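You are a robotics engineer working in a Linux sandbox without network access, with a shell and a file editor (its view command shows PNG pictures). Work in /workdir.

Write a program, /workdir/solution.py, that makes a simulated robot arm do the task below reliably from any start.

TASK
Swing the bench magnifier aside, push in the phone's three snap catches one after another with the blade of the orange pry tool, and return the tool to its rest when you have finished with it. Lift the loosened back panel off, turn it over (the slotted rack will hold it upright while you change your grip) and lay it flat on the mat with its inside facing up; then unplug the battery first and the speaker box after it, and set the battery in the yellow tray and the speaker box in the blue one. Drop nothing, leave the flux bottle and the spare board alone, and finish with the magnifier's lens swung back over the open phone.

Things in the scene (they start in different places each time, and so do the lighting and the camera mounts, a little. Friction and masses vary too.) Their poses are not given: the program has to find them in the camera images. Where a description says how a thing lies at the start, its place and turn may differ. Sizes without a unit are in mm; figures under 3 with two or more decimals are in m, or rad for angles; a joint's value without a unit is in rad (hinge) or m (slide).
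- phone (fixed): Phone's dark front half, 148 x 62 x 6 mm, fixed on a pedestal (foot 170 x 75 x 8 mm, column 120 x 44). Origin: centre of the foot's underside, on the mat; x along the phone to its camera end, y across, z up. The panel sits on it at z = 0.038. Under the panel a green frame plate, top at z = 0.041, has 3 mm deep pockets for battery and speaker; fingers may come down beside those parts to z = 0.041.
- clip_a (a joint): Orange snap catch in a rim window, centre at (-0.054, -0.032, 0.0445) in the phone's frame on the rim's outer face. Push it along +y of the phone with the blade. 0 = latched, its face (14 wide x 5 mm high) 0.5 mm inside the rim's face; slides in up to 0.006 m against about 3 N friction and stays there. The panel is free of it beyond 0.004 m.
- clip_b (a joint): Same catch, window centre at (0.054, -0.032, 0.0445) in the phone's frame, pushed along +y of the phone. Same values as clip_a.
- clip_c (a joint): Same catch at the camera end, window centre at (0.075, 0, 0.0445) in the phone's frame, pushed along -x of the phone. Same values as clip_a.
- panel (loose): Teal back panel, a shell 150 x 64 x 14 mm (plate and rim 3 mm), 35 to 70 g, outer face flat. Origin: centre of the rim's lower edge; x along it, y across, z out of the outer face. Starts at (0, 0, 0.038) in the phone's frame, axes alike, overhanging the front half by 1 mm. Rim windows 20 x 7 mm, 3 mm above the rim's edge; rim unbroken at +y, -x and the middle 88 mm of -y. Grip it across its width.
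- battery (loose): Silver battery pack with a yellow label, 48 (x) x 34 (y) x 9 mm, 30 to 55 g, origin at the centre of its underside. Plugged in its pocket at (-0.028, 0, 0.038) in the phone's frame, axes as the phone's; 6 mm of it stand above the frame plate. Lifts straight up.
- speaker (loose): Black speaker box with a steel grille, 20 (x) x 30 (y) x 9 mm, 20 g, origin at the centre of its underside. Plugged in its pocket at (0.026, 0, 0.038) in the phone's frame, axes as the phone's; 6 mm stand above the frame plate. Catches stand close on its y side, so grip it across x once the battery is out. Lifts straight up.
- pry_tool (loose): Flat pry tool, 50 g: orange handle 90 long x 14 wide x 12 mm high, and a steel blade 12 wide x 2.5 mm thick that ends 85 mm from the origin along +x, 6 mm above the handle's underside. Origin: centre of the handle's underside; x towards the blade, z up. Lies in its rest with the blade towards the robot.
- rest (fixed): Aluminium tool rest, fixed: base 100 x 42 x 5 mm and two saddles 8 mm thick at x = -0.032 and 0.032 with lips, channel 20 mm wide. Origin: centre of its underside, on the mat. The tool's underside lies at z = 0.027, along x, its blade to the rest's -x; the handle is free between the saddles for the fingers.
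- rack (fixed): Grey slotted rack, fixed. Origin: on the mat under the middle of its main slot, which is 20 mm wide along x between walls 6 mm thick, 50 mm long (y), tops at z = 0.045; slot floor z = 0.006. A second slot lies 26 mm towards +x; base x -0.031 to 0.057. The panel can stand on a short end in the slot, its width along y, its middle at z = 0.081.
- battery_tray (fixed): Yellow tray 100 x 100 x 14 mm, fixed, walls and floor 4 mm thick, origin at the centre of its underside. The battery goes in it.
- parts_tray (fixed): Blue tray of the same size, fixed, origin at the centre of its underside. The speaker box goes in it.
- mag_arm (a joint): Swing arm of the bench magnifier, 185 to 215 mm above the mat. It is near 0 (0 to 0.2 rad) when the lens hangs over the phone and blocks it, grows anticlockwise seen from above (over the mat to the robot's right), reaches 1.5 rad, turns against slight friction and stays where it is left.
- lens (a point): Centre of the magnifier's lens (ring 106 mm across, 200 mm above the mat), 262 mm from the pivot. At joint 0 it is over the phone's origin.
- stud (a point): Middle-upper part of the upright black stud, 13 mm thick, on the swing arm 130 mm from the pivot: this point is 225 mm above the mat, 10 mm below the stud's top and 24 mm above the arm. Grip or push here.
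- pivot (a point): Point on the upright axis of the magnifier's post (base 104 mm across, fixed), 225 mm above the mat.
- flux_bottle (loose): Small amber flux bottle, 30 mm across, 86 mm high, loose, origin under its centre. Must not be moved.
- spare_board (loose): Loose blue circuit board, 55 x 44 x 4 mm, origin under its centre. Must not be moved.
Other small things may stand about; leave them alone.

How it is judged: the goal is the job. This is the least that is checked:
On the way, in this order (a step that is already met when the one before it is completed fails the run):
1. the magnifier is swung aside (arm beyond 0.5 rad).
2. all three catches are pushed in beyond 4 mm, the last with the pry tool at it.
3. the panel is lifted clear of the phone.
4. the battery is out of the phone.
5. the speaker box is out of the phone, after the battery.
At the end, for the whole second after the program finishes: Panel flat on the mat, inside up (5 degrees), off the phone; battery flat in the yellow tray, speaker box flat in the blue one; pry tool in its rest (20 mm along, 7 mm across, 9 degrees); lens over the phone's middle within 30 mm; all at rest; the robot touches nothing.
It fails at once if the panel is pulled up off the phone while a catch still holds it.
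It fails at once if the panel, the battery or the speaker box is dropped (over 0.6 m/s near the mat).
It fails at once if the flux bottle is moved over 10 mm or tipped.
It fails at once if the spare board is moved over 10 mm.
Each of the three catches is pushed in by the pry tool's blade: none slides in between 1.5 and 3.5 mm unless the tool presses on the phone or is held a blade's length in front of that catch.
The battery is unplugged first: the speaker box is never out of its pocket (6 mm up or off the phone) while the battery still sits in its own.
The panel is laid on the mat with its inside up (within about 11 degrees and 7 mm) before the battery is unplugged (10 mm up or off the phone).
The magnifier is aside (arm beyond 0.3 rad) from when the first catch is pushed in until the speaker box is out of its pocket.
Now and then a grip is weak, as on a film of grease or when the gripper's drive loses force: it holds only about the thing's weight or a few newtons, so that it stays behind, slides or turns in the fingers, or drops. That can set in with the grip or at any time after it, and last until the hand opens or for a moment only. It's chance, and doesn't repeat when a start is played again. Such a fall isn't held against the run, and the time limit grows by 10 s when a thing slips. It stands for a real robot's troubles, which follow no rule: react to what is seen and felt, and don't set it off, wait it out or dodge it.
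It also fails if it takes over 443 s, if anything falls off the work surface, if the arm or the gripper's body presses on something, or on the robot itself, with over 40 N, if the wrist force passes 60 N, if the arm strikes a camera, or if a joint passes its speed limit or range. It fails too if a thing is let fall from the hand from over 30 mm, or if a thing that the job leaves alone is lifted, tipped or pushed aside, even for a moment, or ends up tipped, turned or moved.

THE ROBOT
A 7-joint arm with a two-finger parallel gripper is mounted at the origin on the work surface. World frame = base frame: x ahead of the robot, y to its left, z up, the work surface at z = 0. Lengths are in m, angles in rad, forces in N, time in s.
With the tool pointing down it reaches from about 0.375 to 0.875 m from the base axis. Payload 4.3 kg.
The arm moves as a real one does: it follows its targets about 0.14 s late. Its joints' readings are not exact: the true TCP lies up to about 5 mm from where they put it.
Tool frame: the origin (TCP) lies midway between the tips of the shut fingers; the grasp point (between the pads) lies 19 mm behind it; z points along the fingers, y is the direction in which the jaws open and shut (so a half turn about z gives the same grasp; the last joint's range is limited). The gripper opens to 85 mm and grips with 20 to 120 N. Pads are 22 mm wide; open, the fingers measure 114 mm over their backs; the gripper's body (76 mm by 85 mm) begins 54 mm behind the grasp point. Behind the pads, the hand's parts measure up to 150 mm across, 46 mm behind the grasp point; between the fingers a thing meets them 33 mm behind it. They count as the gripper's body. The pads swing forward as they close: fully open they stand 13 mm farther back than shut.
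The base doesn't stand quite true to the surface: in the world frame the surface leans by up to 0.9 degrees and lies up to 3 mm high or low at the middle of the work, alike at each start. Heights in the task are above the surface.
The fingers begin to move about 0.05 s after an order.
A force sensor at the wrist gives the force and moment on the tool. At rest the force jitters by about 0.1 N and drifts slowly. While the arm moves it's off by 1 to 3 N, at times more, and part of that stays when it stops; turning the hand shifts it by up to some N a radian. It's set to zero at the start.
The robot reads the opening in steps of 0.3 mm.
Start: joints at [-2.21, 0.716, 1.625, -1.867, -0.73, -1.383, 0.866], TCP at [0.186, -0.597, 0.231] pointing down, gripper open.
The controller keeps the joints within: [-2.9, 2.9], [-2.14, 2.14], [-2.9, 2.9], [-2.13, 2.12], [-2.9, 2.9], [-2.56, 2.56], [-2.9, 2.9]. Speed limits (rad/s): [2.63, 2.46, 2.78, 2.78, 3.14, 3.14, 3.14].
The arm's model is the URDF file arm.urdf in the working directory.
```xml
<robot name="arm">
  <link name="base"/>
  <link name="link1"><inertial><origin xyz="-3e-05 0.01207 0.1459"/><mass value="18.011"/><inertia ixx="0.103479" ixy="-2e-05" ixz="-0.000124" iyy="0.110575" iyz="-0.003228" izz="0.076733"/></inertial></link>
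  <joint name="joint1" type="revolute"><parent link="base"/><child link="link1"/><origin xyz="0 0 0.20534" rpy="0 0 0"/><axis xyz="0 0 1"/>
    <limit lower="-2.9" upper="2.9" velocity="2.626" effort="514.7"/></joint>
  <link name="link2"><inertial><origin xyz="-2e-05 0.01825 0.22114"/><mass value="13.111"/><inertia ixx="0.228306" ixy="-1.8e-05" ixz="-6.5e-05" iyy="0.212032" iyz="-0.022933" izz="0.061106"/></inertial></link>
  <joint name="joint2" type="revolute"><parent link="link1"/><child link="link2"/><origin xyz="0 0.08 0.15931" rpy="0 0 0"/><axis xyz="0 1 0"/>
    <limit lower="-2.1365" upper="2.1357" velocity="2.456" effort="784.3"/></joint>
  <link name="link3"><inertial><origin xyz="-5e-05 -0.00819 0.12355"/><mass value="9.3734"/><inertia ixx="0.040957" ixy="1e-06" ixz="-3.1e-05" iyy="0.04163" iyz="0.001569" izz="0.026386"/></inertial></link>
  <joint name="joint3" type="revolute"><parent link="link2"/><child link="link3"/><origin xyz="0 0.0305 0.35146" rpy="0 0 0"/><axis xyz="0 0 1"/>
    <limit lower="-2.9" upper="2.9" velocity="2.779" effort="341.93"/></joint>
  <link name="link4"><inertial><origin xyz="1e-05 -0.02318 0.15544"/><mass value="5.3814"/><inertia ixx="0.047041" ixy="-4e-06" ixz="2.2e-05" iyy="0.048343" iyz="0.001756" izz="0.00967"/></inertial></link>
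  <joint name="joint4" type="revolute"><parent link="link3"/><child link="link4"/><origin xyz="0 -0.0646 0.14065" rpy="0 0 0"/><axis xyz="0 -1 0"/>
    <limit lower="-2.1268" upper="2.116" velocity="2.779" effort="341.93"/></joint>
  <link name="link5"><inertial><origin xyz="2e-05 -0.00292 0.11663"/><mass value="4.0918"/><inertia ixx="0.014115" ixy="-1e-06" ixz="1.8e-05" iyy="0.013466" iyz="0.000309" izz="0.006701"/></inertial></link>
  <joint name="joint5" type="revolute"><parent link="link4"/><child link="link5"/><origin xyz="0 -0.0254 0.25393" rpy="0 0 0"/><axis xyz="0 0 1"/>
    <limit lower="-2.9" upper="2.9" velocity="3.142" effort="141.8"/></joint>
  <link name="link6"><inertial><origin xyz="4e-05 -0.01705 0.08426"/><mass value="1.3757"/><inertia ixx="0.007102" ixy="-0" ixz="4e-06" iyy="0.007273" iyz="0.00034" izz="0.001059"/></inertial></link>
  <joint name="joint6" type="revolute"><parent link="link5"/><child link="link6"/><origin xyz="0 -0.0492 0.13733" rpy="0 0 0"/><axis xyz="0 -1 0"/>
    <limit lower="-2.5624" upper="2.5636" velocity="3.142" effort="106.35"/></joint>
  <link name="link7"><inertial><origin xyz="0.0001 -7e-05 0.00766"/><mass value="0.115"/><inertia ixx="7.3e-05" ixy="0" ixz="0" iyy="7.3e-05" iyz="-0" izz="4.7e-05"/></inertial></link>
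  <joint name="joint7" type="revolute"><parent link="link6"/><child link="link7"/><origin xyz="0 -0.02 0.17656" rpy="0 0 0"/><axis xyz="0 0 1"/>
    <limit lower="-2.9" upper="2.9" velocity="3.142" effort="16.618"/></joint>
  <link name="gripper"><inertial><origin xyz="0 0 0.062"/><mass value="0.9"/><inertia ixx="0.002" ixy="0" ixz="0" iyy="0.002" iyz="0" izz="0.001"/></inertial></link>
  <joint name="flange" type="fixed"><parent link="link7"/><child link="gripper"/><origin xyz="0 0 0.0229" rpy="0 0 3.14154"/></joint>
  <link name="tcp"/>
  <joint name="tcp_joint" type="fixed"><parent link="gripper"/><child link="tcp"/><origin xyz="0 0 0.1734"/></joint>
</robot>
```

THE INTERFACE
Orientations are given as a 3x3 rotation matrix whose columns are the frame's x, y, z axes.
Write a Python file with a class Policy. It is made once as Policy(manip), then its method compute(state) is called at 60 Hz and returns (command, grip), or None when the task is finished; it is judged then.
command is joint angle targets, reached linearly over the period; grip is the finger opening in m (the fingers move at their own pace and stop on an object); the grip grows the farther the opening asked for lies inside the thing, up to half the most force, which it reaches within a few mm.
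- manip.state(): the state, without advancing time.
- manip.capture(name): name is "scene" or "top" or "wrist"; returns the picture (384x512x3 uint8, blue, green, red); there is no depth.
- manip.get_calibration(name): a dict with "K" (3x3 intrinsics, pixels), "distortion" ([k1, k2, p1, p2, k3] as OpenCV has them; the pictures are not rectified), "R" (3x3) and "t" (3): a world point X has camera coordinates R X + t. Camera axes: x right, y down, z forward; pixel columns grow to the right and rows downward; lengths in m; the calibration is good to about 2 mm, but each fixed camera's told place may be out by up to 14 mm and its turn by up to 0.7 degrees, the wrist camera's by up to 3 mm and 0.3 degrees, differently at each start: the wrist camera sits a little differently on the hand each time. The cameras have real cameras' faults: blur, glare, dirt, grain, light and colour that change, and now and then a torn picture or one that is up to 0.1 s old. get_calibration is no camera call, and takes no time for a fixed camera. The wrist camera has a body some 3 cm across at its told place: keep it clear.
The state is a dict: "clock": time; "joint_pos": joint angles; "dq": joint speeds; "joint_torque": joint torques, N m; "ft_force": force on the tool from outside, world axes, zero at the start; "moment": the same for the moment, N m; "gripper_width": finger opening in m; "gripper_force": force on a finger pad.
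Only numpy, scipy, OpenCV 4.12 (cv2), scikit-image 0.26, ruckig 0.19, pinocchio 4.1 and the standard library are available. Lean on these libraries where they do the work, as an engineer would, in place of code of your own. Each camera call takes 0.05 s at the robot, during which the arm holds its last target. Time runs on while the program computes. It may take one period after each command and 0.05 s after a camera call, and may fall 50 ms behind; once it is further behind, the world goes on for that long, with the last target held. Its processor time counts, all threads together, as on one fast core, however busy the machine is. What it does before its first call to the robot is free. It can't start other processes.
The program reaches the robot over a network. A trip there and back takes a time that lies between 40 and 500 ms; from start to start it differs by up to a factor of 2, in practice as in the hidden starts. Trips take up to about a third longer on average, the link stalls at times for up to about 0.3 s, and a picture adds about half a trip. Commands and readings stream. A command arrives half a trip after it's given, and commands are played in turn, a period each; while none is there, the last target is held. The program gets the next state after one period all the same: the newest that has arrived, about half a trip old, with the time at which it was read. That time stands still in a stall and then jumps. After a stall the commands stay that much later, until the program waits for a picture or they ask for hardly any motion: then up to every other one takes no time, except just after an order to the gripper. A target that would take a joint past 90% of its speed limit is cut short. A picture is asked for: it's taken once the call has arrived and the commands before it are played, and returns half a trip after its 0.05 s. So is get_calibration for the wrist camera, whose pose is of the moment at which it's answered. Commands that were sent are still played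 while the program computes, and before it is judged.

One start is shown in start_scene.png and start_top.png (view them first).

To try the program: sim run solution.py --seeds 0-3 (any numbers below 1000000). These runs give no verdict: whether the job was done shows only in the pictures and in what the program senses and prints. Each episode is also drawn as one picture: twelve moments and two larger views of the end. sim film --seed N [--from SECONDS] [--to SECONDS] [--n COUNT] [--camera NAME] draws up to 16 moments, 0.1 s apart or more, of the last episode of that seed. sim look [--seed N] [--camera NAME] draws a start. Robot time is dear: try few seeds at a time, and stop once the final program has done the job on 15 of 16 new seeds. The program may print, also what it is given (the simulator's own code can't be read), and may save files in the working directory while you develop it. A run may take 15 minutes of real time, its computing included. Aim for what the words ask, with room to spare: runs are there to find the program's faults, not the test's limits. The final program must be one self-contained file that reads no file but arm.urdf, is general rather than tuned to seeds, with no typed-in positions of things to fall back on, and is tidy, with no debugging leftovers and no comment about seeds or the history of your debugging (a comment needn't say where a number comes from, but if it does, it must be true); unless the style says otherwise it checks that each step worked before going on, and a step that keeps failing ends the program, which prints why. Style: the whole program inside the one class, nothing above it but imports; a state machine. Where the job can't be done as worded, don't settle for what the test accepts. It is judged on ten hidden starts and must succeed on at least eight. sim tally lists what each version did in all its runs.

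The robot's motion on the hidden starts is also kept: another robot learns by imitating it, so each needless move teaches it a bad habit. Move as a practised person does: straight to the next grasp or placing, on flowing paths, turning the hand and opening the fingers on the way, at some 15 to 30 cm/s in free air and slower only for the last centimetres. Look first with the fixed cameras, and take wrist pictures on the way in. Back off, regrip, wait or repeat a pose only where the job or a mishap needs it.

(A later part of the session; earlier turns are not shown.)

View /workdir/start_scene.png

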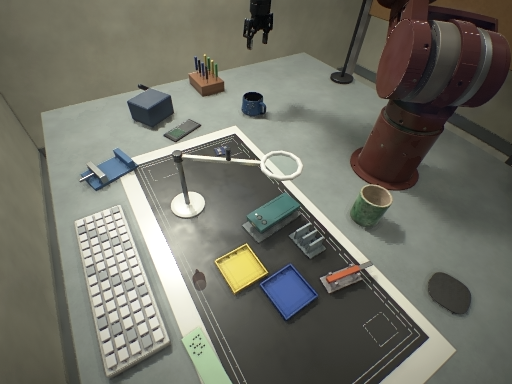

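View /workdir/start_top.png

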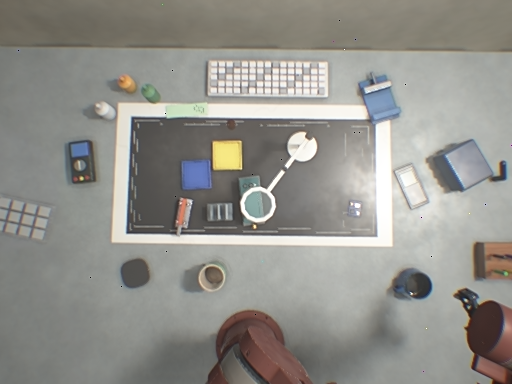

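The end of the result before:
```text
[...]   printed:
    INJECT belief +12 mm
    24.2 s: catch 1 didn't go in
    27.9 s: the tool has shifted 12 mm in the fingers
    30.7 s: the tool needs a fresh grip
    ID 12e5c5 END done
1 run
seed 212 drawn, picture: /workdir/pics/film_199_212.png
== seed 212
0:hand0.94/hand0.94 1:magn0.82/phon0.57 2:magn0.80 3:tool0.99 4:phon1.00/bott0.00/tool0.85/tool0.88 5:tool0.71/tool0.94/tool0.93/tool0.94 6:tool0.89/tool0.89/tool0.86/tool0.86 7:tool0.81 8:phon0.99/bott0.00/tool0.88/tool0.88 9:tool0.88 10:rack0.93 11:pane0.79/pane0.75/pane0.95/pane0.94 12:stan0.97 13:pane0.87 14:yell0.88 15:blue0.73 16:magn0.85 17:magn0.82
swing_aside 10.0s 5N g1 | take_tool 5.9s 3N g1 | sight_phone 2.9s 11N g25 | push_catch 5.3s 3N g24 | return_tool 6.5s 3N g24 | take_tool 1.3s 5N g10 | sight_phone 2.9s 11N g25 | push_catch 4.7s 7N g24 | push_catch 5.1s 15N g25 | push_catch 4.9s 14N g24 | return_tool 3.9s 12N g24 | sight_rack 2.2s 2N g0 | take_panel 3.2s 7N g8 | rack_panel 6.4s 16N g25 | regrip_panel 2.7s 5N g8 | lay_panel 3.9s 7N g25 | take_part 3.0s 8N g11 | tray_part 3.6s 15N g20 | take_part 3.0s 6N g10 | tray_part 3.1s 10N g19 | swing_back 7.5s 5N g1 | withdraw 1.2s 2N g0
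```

```bash
cd /workdir; awk 'length>120{print NR": "length}' solution.py; md5sum solution.py; cp solution.py dev/v_validate3.py; sim run solution.py --seeds 216-220 | sed 's/(forces smoothed.*limit)//'
```

```text
d18b30b50d8ebbd40b799dfcaa2ba80f  solution.py
seed 216: ran (94.73 s, 0.63 s of it while the program computed)
  peaks : {'wrist_N': 20.08, 'joint_speed': 0.6}
  printed:
    16.7 s: the grip on the tool slackened
    19.6 s: the tool has shifted 4 mm in the fingers
    25.6 s: the tool needs a fresh grip
    67.3 s: the panel isn't seen to lie as the job wants it
seed 217: ran (81.01 s, 0.55 s of it while the program computed)
  peaks : {'wrist_N': 22.94, 'joint_speed': 0.61}
  printed:
    14.6 s: the grip on the tool slackened
    15.5 s: the tool slipped out of the fingers
seed 218: ran (73.23 s, 0.34 s of it while the program computed)
  peaks : {'wrist_N': 21.63, 'joint_speed': 0.59}
seed 219: ran (82.04 s, 0.27 s of it while the program computed)
  peaks : {'wrist_N': 21.4, 'joint_speed': 0.6}
seed 220: ran (79.9 s, 0.13 s of it while the program computed)
  peaks : {'wrist_N': 17.78, 'joint_speed': 0.6}
seed 216 drawn, picture: /workdir/pics/film_204_216.png
seed 217 drawn, picture: /workdir/pics/film_204_217.png
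seed 218 drawn, picture: /workdir/pics/film_204_218.png
seed 219 drawn, picture: /workdir/pics/film_204_219.png
seed 220 drawn, picture: /workdir/pics/film_204_220.png
5 run
```

```bash
cd /workdir; cat > dev/ends.py <<'EOF'
import cv2,sys,numpy as np,glob
rows=[]
for s in sys.argv[1:]:
    f=max(glob.glob(f'/workdir/pics/film_*_{s}.png'),key=lambda f:int(f.split('_')[1]));im=cv2.imread(f)
    a=cv2.resize(im[20:225,40:280],(527,450),interpolation=cv2.INTER_CUBIC);b=cv2.resize(im[470:675,940:1180],(527,450),interpolation=cv2.INTER_CUBIC)
    r=np.hstack([a,b,im[675:,:600],cv2.resize(im[800:1025,720:1070],(700,450),interpolation=cv2.INTER_CUBIC)]);cv2.putText(r,s,(5,30),0,1,(255,0,255),2);rows.append(r)
cv2.imwrite('/workdir/dev/m.png',np.vstack(rows))
EOF
python dev/ends.py 216 217 218 219 220; sim film --seed 216 --from 62 --to 74 --n 12 --camera wrist
```

View /workdir/dev/m.png

```text
picture: /workdir/pics/part_10_216.png
```

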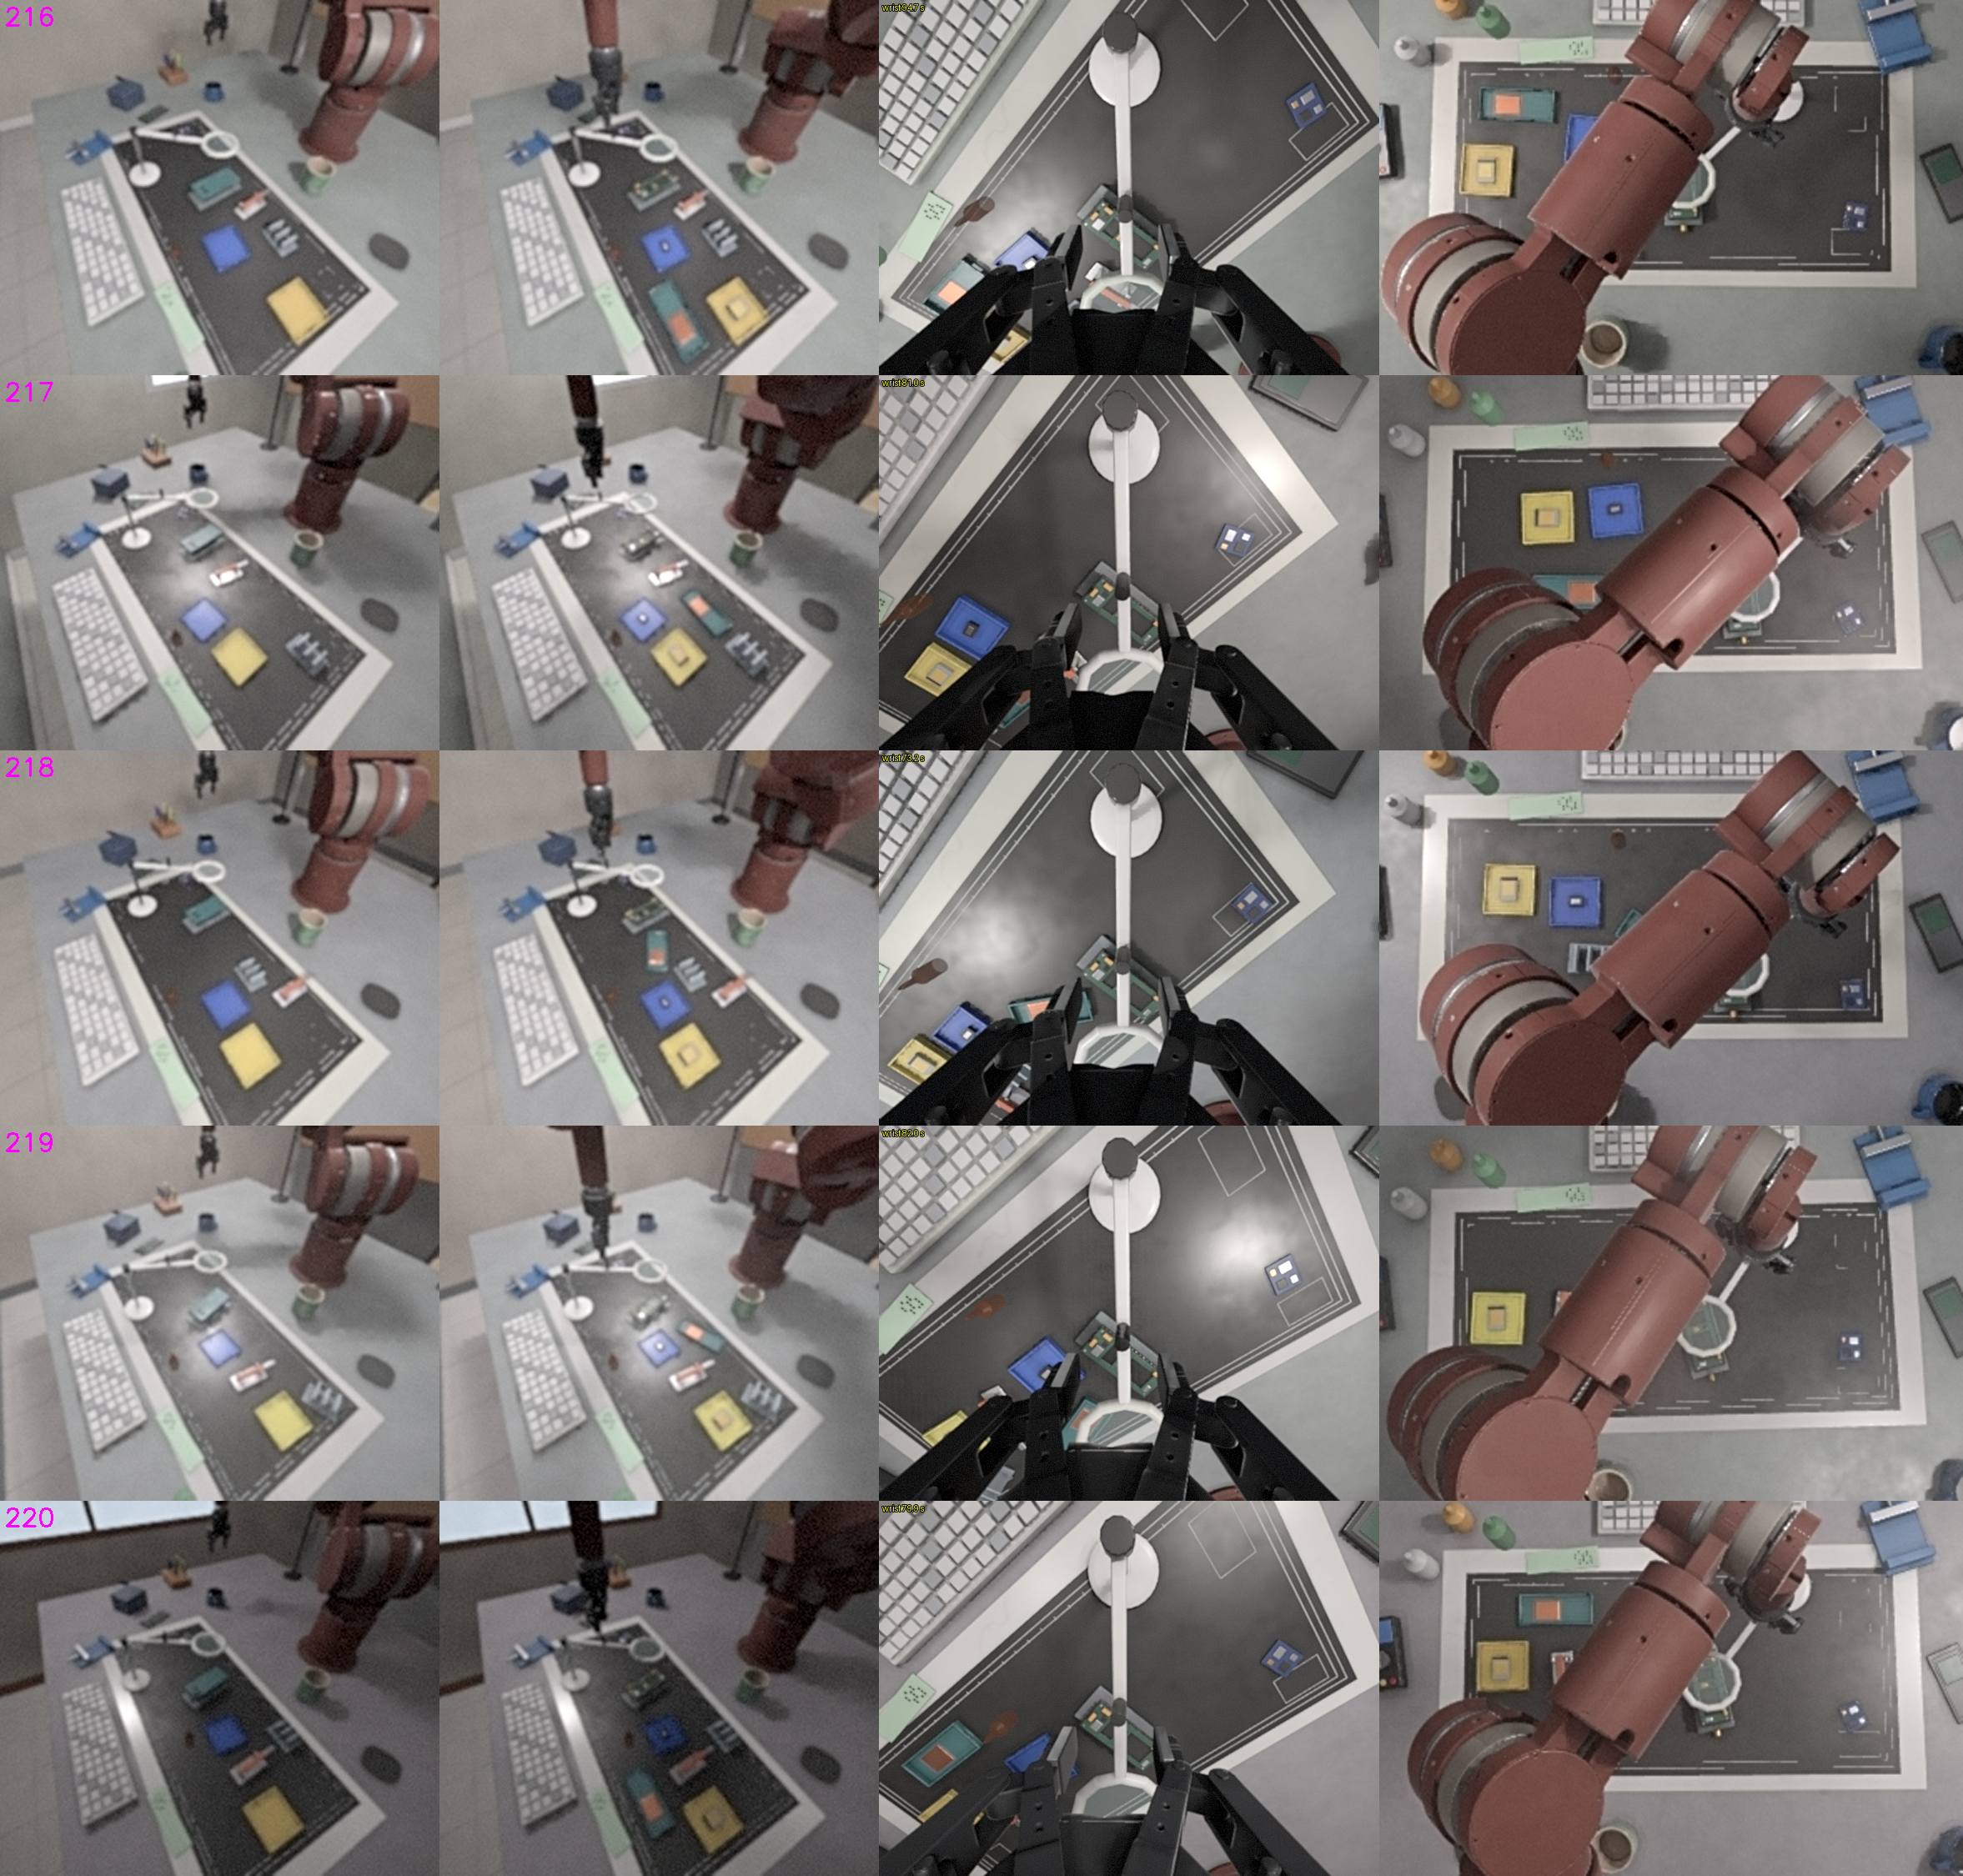

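View /workdir/pics/part_10_216.png

```bash
cd /workdir; sim run solution.py --seeds 221-225 | sed 's/(forces smoothed.*limit)//'; python dev/ends.py 221 222 223 224 225
```

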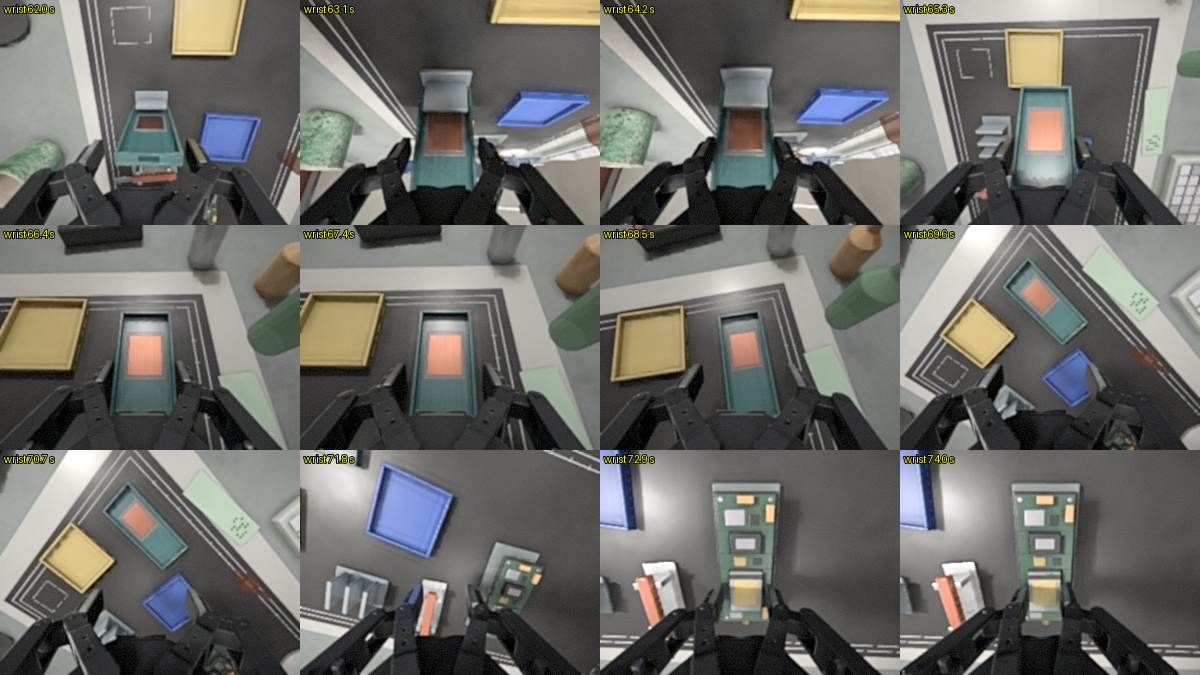

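```text
seed 221: ran (81.42 s, 0.69 s of it while the program computed)
  peaks : {'wrist_N': 24.83, 'joint_speed': 0.6}
seed 222: ran (86.81 s, 0.55 s of it while the program computed)
  peaks : {'wrist_N': 27.82, 'joint_speed': 0.6}
  printed:
    42.3 s: the grip on the panel slackened
    43.4 s: the panel slipped out of the fingers
seed 223: ran (81.46 s, 0.7 s of it while the program computed)
  peaks : {'wrist_N': 23.02, 'joint_speed': 0.6}
seed 224: ran (72.43 s, 0.53 s of it while the program computed)
  peaks : {'wrist_N': 16.59, 'joint_speed': 0.61}
seed 225: ran (73.94 s, 0.5 s of it while the program computed)
  peaks : {'wrist_N': 21.92, 'joint_speed': 0.6}
seed 221 drawn, picture: /workdir/pics/film_209_221.png
seed 222 drawn, picture: /workdir/pics/film_209_222.png
seed 223 drawn, picture: /workdir/pics/film_209_223.png
seed 224 drawn, picture: /workdir/pics/film_209_224.png
seed 225 drawn, picture: /workdir/pics/film_209_225.png
5 run
```

View /workdir/dev/m.png

```bash
cd /workdir; sim film --seed 222 --from 41 --to 52 --n 16 --camera wrist; sim run solution.py --seeds 226-231 | sed 's/(forces smoothed.*limit)//'
```

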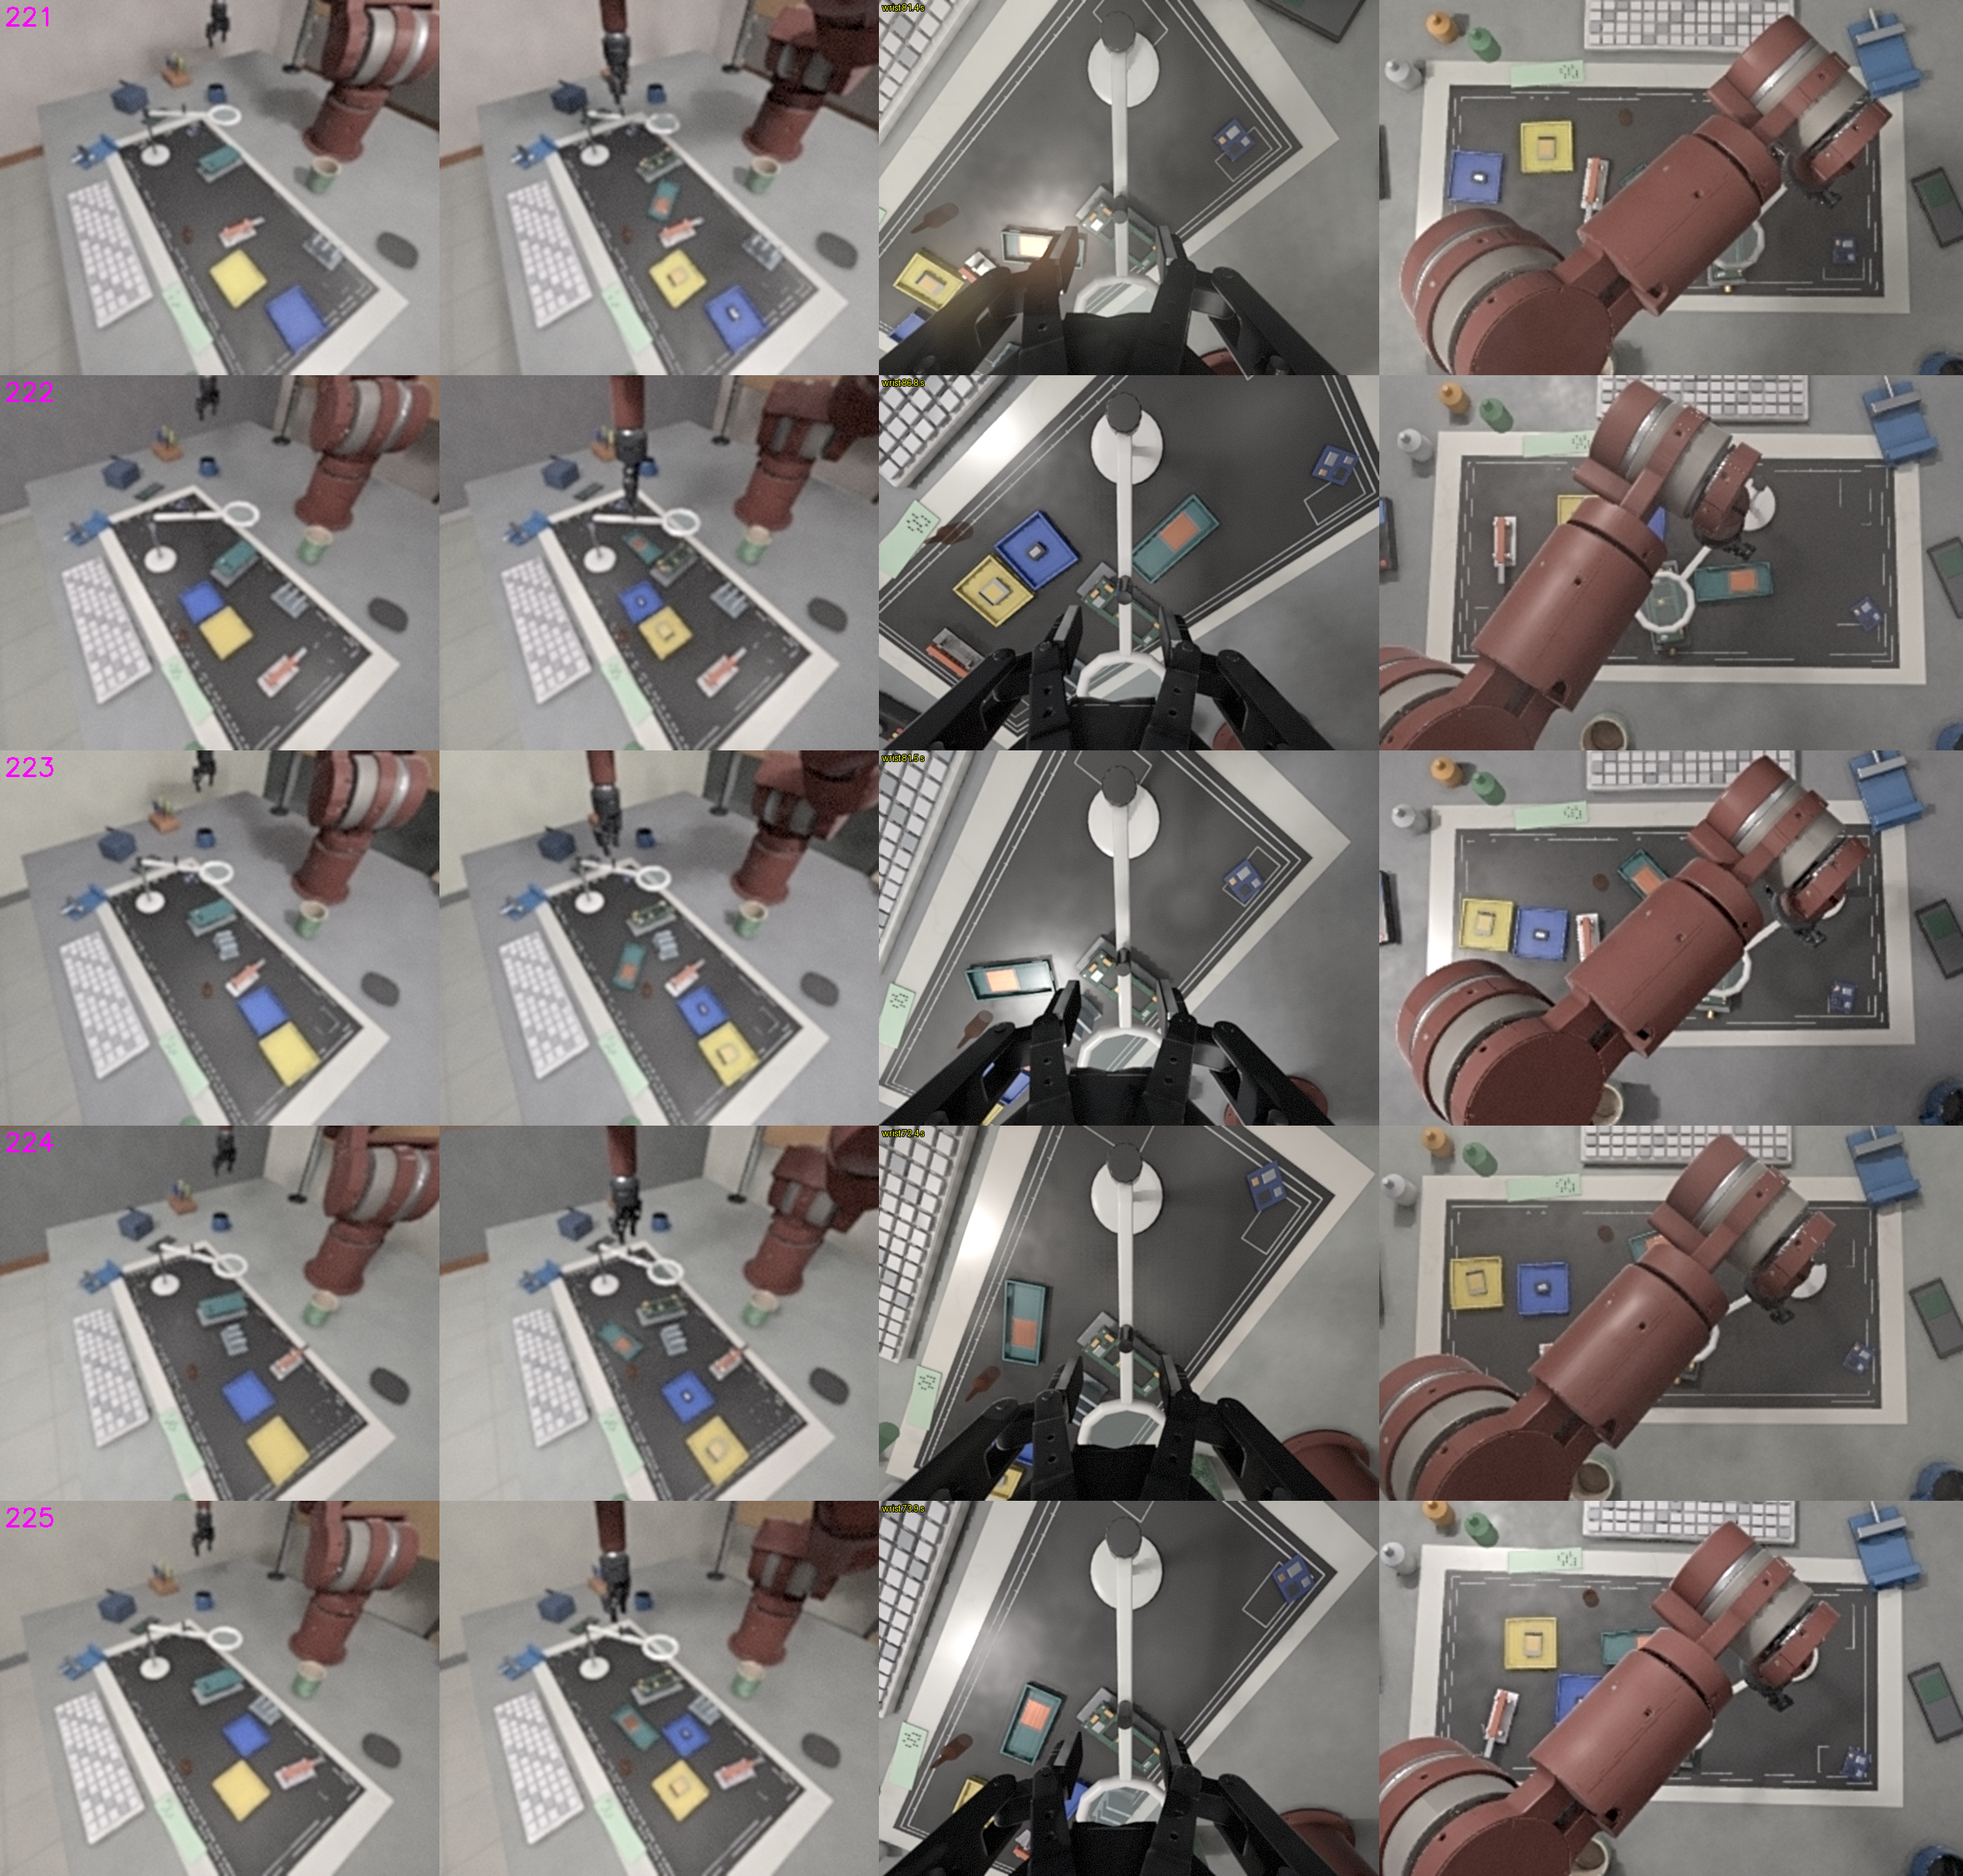

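```text
picture: /workdir/pics/part_11_222.png
seed 226: ran (79.73 s, 0.27 s of it while the program computed)
  peaks : {'wrist_N': 24.42, 'joint_speed': 0.6}
seed 227: ran (76.38 s, 0.47 s of it while the program computed)
  peaks : {'wrist_N': 24.71, 'joint_speed': 0.62}
seed 228: ran (74.18 s, 0.32 s of it while the program computed)
  peaks : {'wrist_N': 34.12, 'joint_speed': 0.6}
seed 229: ran (74.35 s, 0.39 s of it while the program computed)
  peaks : {'wrist_N': 23.5, 'joint_speed': 0.6}
  printed:
    56.1 s: the battery isn't seen to lie as the job wants it
seed 230: ran (72.43 s, 0.42 s of it while the program computed)
  peaks : {'wrist_N': 15.77, 'joint_speed': 0.6}
seed 231: ran (72.63 s, 0.33 s of it while the program computed)
  peaks : {'wrist_N': 19.04, 'joint_speed': 0.61}
seed 226 drawn, picture: /workdir/pics/film_215_226.png
seed 227 drawn, picture: /workdir/pics/film_215_227.png
seed 228 drawn, picture: /workdir/pics/film_215_228.png
seed 229 drawn, picture: /workdir/pics/film_215_229.png
seed 230 drawn, picture: /workdir/pics/film_215_230.png
seed 231 drawn, picture: /workdir/pics/film_215_231.png
6 run
```

```bash
cd /workdir; python dev/ends.py 226 227 228 229 230 231; sim film --seed 229 --from 53 --to 61 --n 12 --camera wrist; sim tally; md5sum solution.py
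```

View /workdir/dev/m.png

View /workdir/pics/part_11_222.png

View /workdir/pics/part_12_229.png

```text
picture: /workdir/pics/part_12_229.png
versions 1-11: 154 runs
version 12, dev/run.py: 4 runs, on seeds 7,18,110,143; peak wrist force 44 N, highest fall 0 mm, largest shift of a thing to be left alone 0 mm
version 13, dev/run.py: 4 runs, on seeds 8-10,12; peak wrist force 62 N, highest fall 61 mm, largest shift of a thing to be left alone 0 mm
version 14, dev/run.py: 3 runs, on seeds 8,10,12; peak wrist force 62 N, highest fall 61 mm, largest shift of a thing to be left alone 0 mm
version 15, dev/run.py: 3 runs, on seeds 8,10,13; peak wrist force 58 N, highest fall 65 mm, largest shift of a thing to be left alone 0 mm
version 16, dev/run.py: 8 runs, on seeds 101,116,118-119,124,126,129,134; peak wrist force 32 N, highest fall 0 mm, largest shift of a thing to be left alone 0 mm
version 17, dev/run.py: 2 runs, on seeds 118,134; peak wrist force 32 N, highest fall 0 mm, largest shift of a thing to be left alone 0 mm
version 18, solution.py: 10 runs, on seeds 200-209; peak wrist force 27 N, highest fall 9 mm, largest shift of a thing to be left alone 0 mm
version 19, dev/run.py: 1 runs, on seeds 206; peak wrist force 22 N, highest fall 0 mm, largest shift of a thing to be left alone 0 mm
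version 20, solution.py: 6 runs, on seeds 210-215; peak wrist force 26 N, highest fall 1 mm, largest shift of a thing to be left alone 0 mm
version 21, dev/run.py: 3 runs, on seeds 211-212,215; peak wrist force 26 N, highest fall 0 mm, largest shift of a thing to be left alone 0 mm
version 22, dev/run.py: 1 runs, on seeds 212; peak wrist force 16 N, highest fall 0 mm, largest shift of a thing to be left alone 0 mm
version 23, solution.py as it stands: 16 runs, on seeds 216-231; peak wrist force 34 N, highest fall 0 mm, largest shift of a thing to be left alone 0 mm
d18b30b50d8ebbd40b799dfcaa2ba80f  solution.py
```

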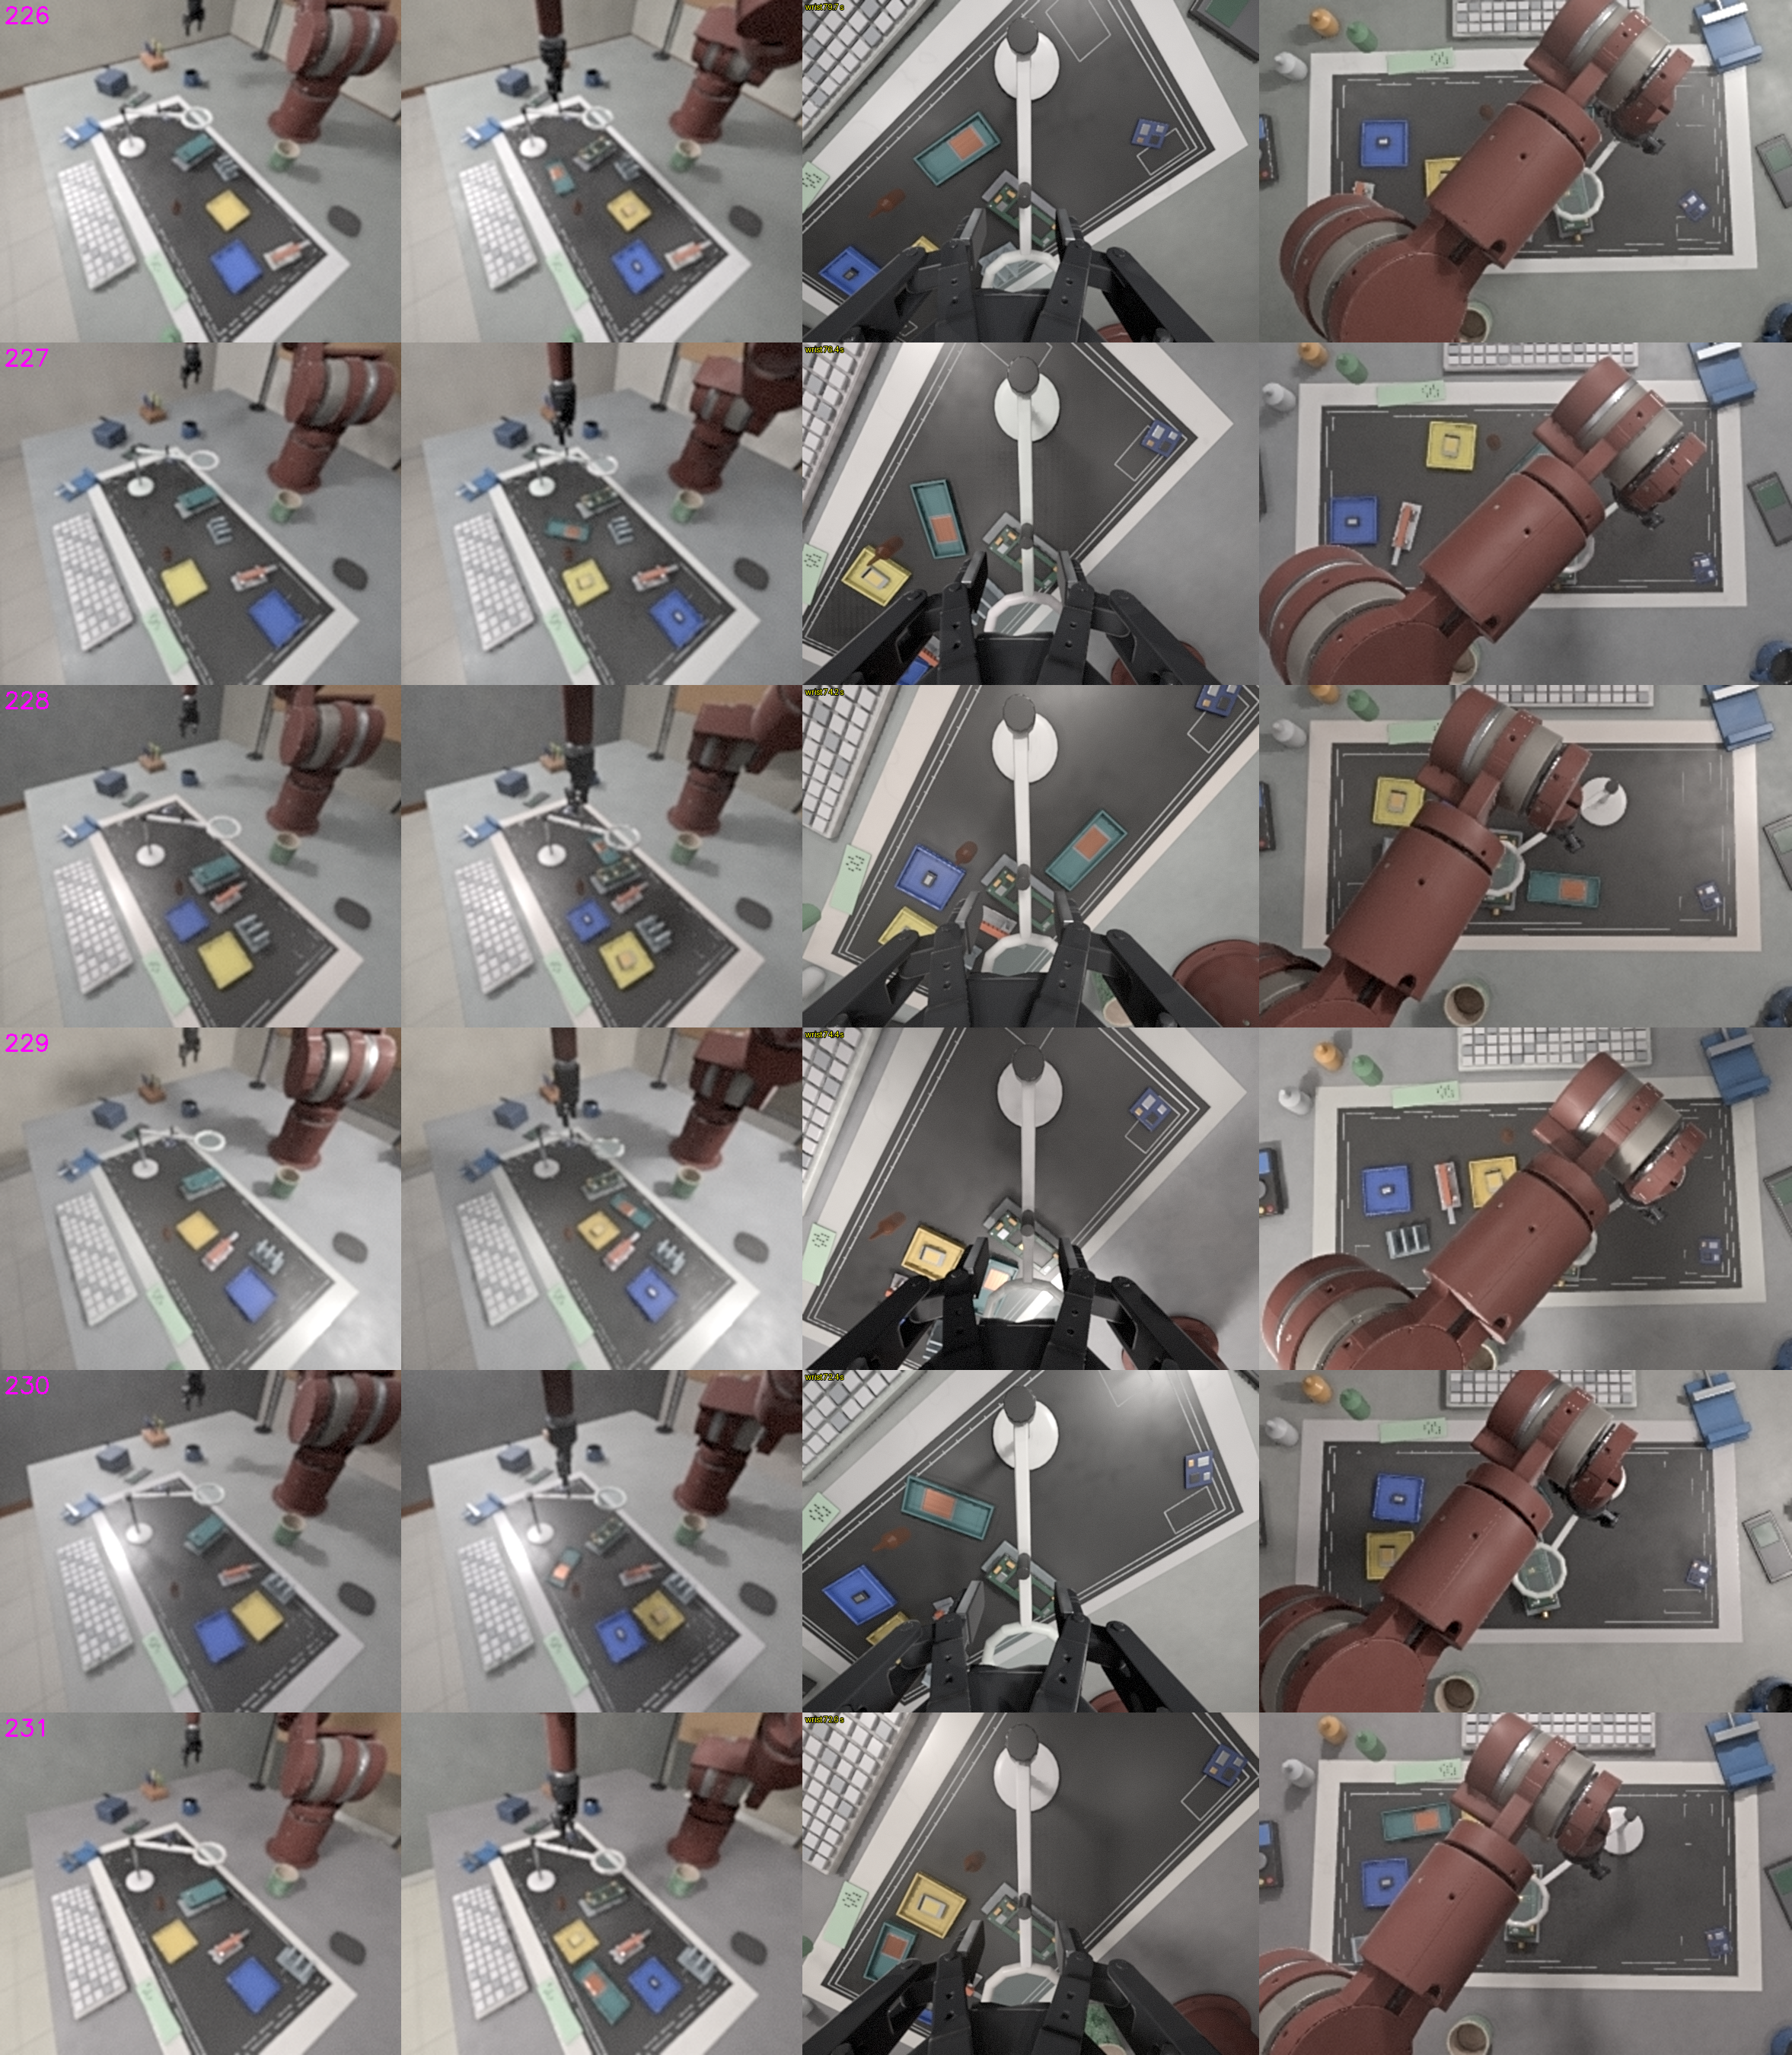

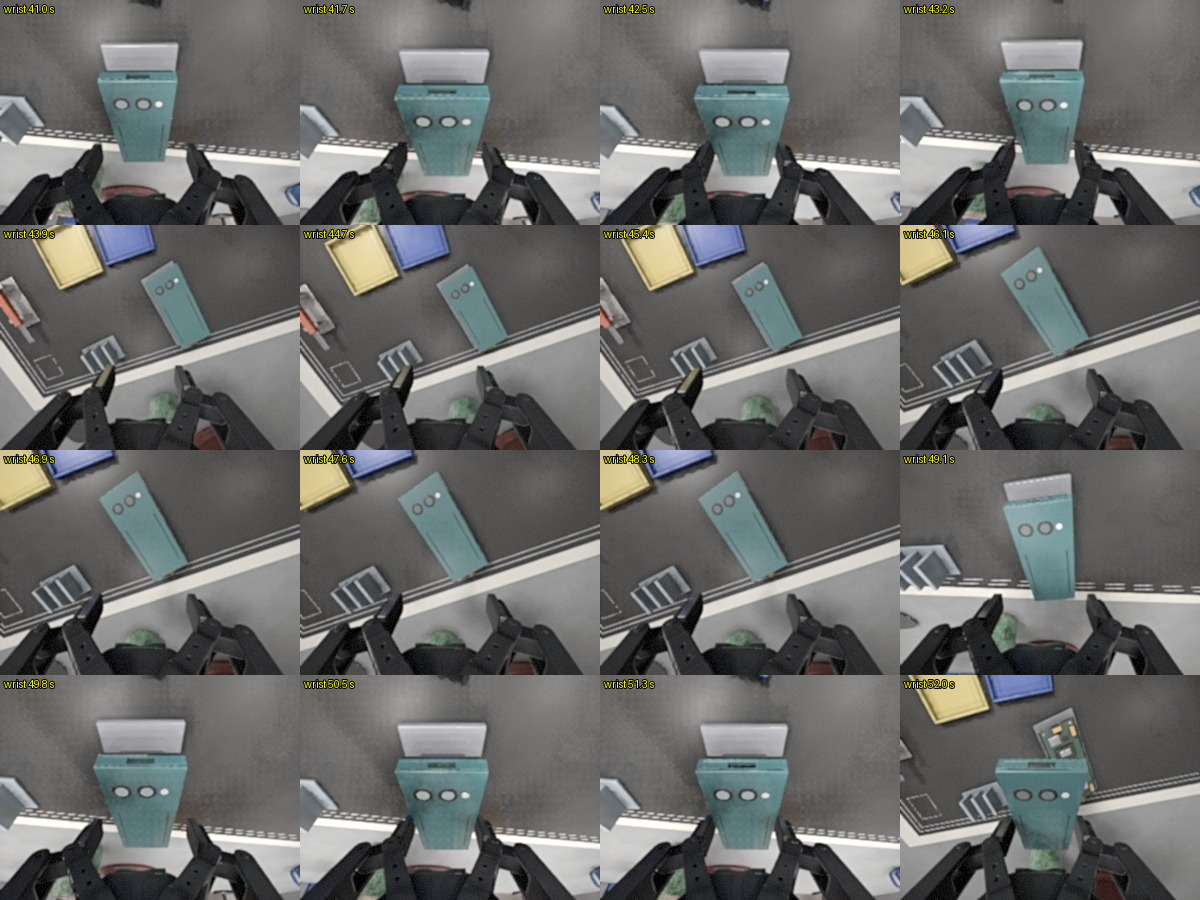

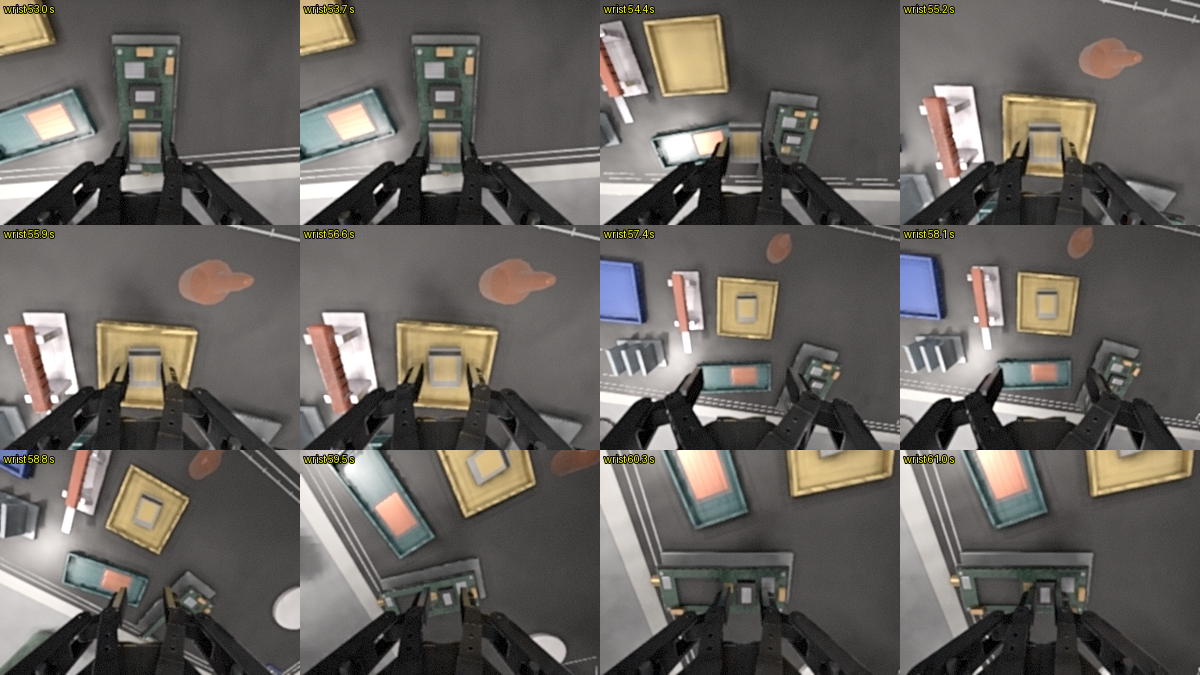

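```bash
cd /workdir; head -9 solution.py; grep -nE "seed|debug|pickle|imwrite|open\(|TODO" solution.py; grep -n "print(" solution.py; grep -cE "^[a-zA-Z]" solution.py; wc -l solution.py; cmp solution.py dev/v_validate3.py && echo same as validated
```

```text
import itertools

import cv2
import numpy as np
import pinocchio as pin
from scipy.spatial.transform import Rotation


class Policy:
125:                print(f"Stopped in state {self.state_name}: {reason}")
140:                print(f"{self.state['clock']:.1f} s: the grip on the {self.held} slackened")
147:        print(f"{self.state['clock']:.1f} s: {what}")
1237:            print(f"{self.state['clock']:.1f} s: the {name} has shifted {1000 * moved:.0f} mm in the fingers")
6
1484 solution.py
same as validated
```

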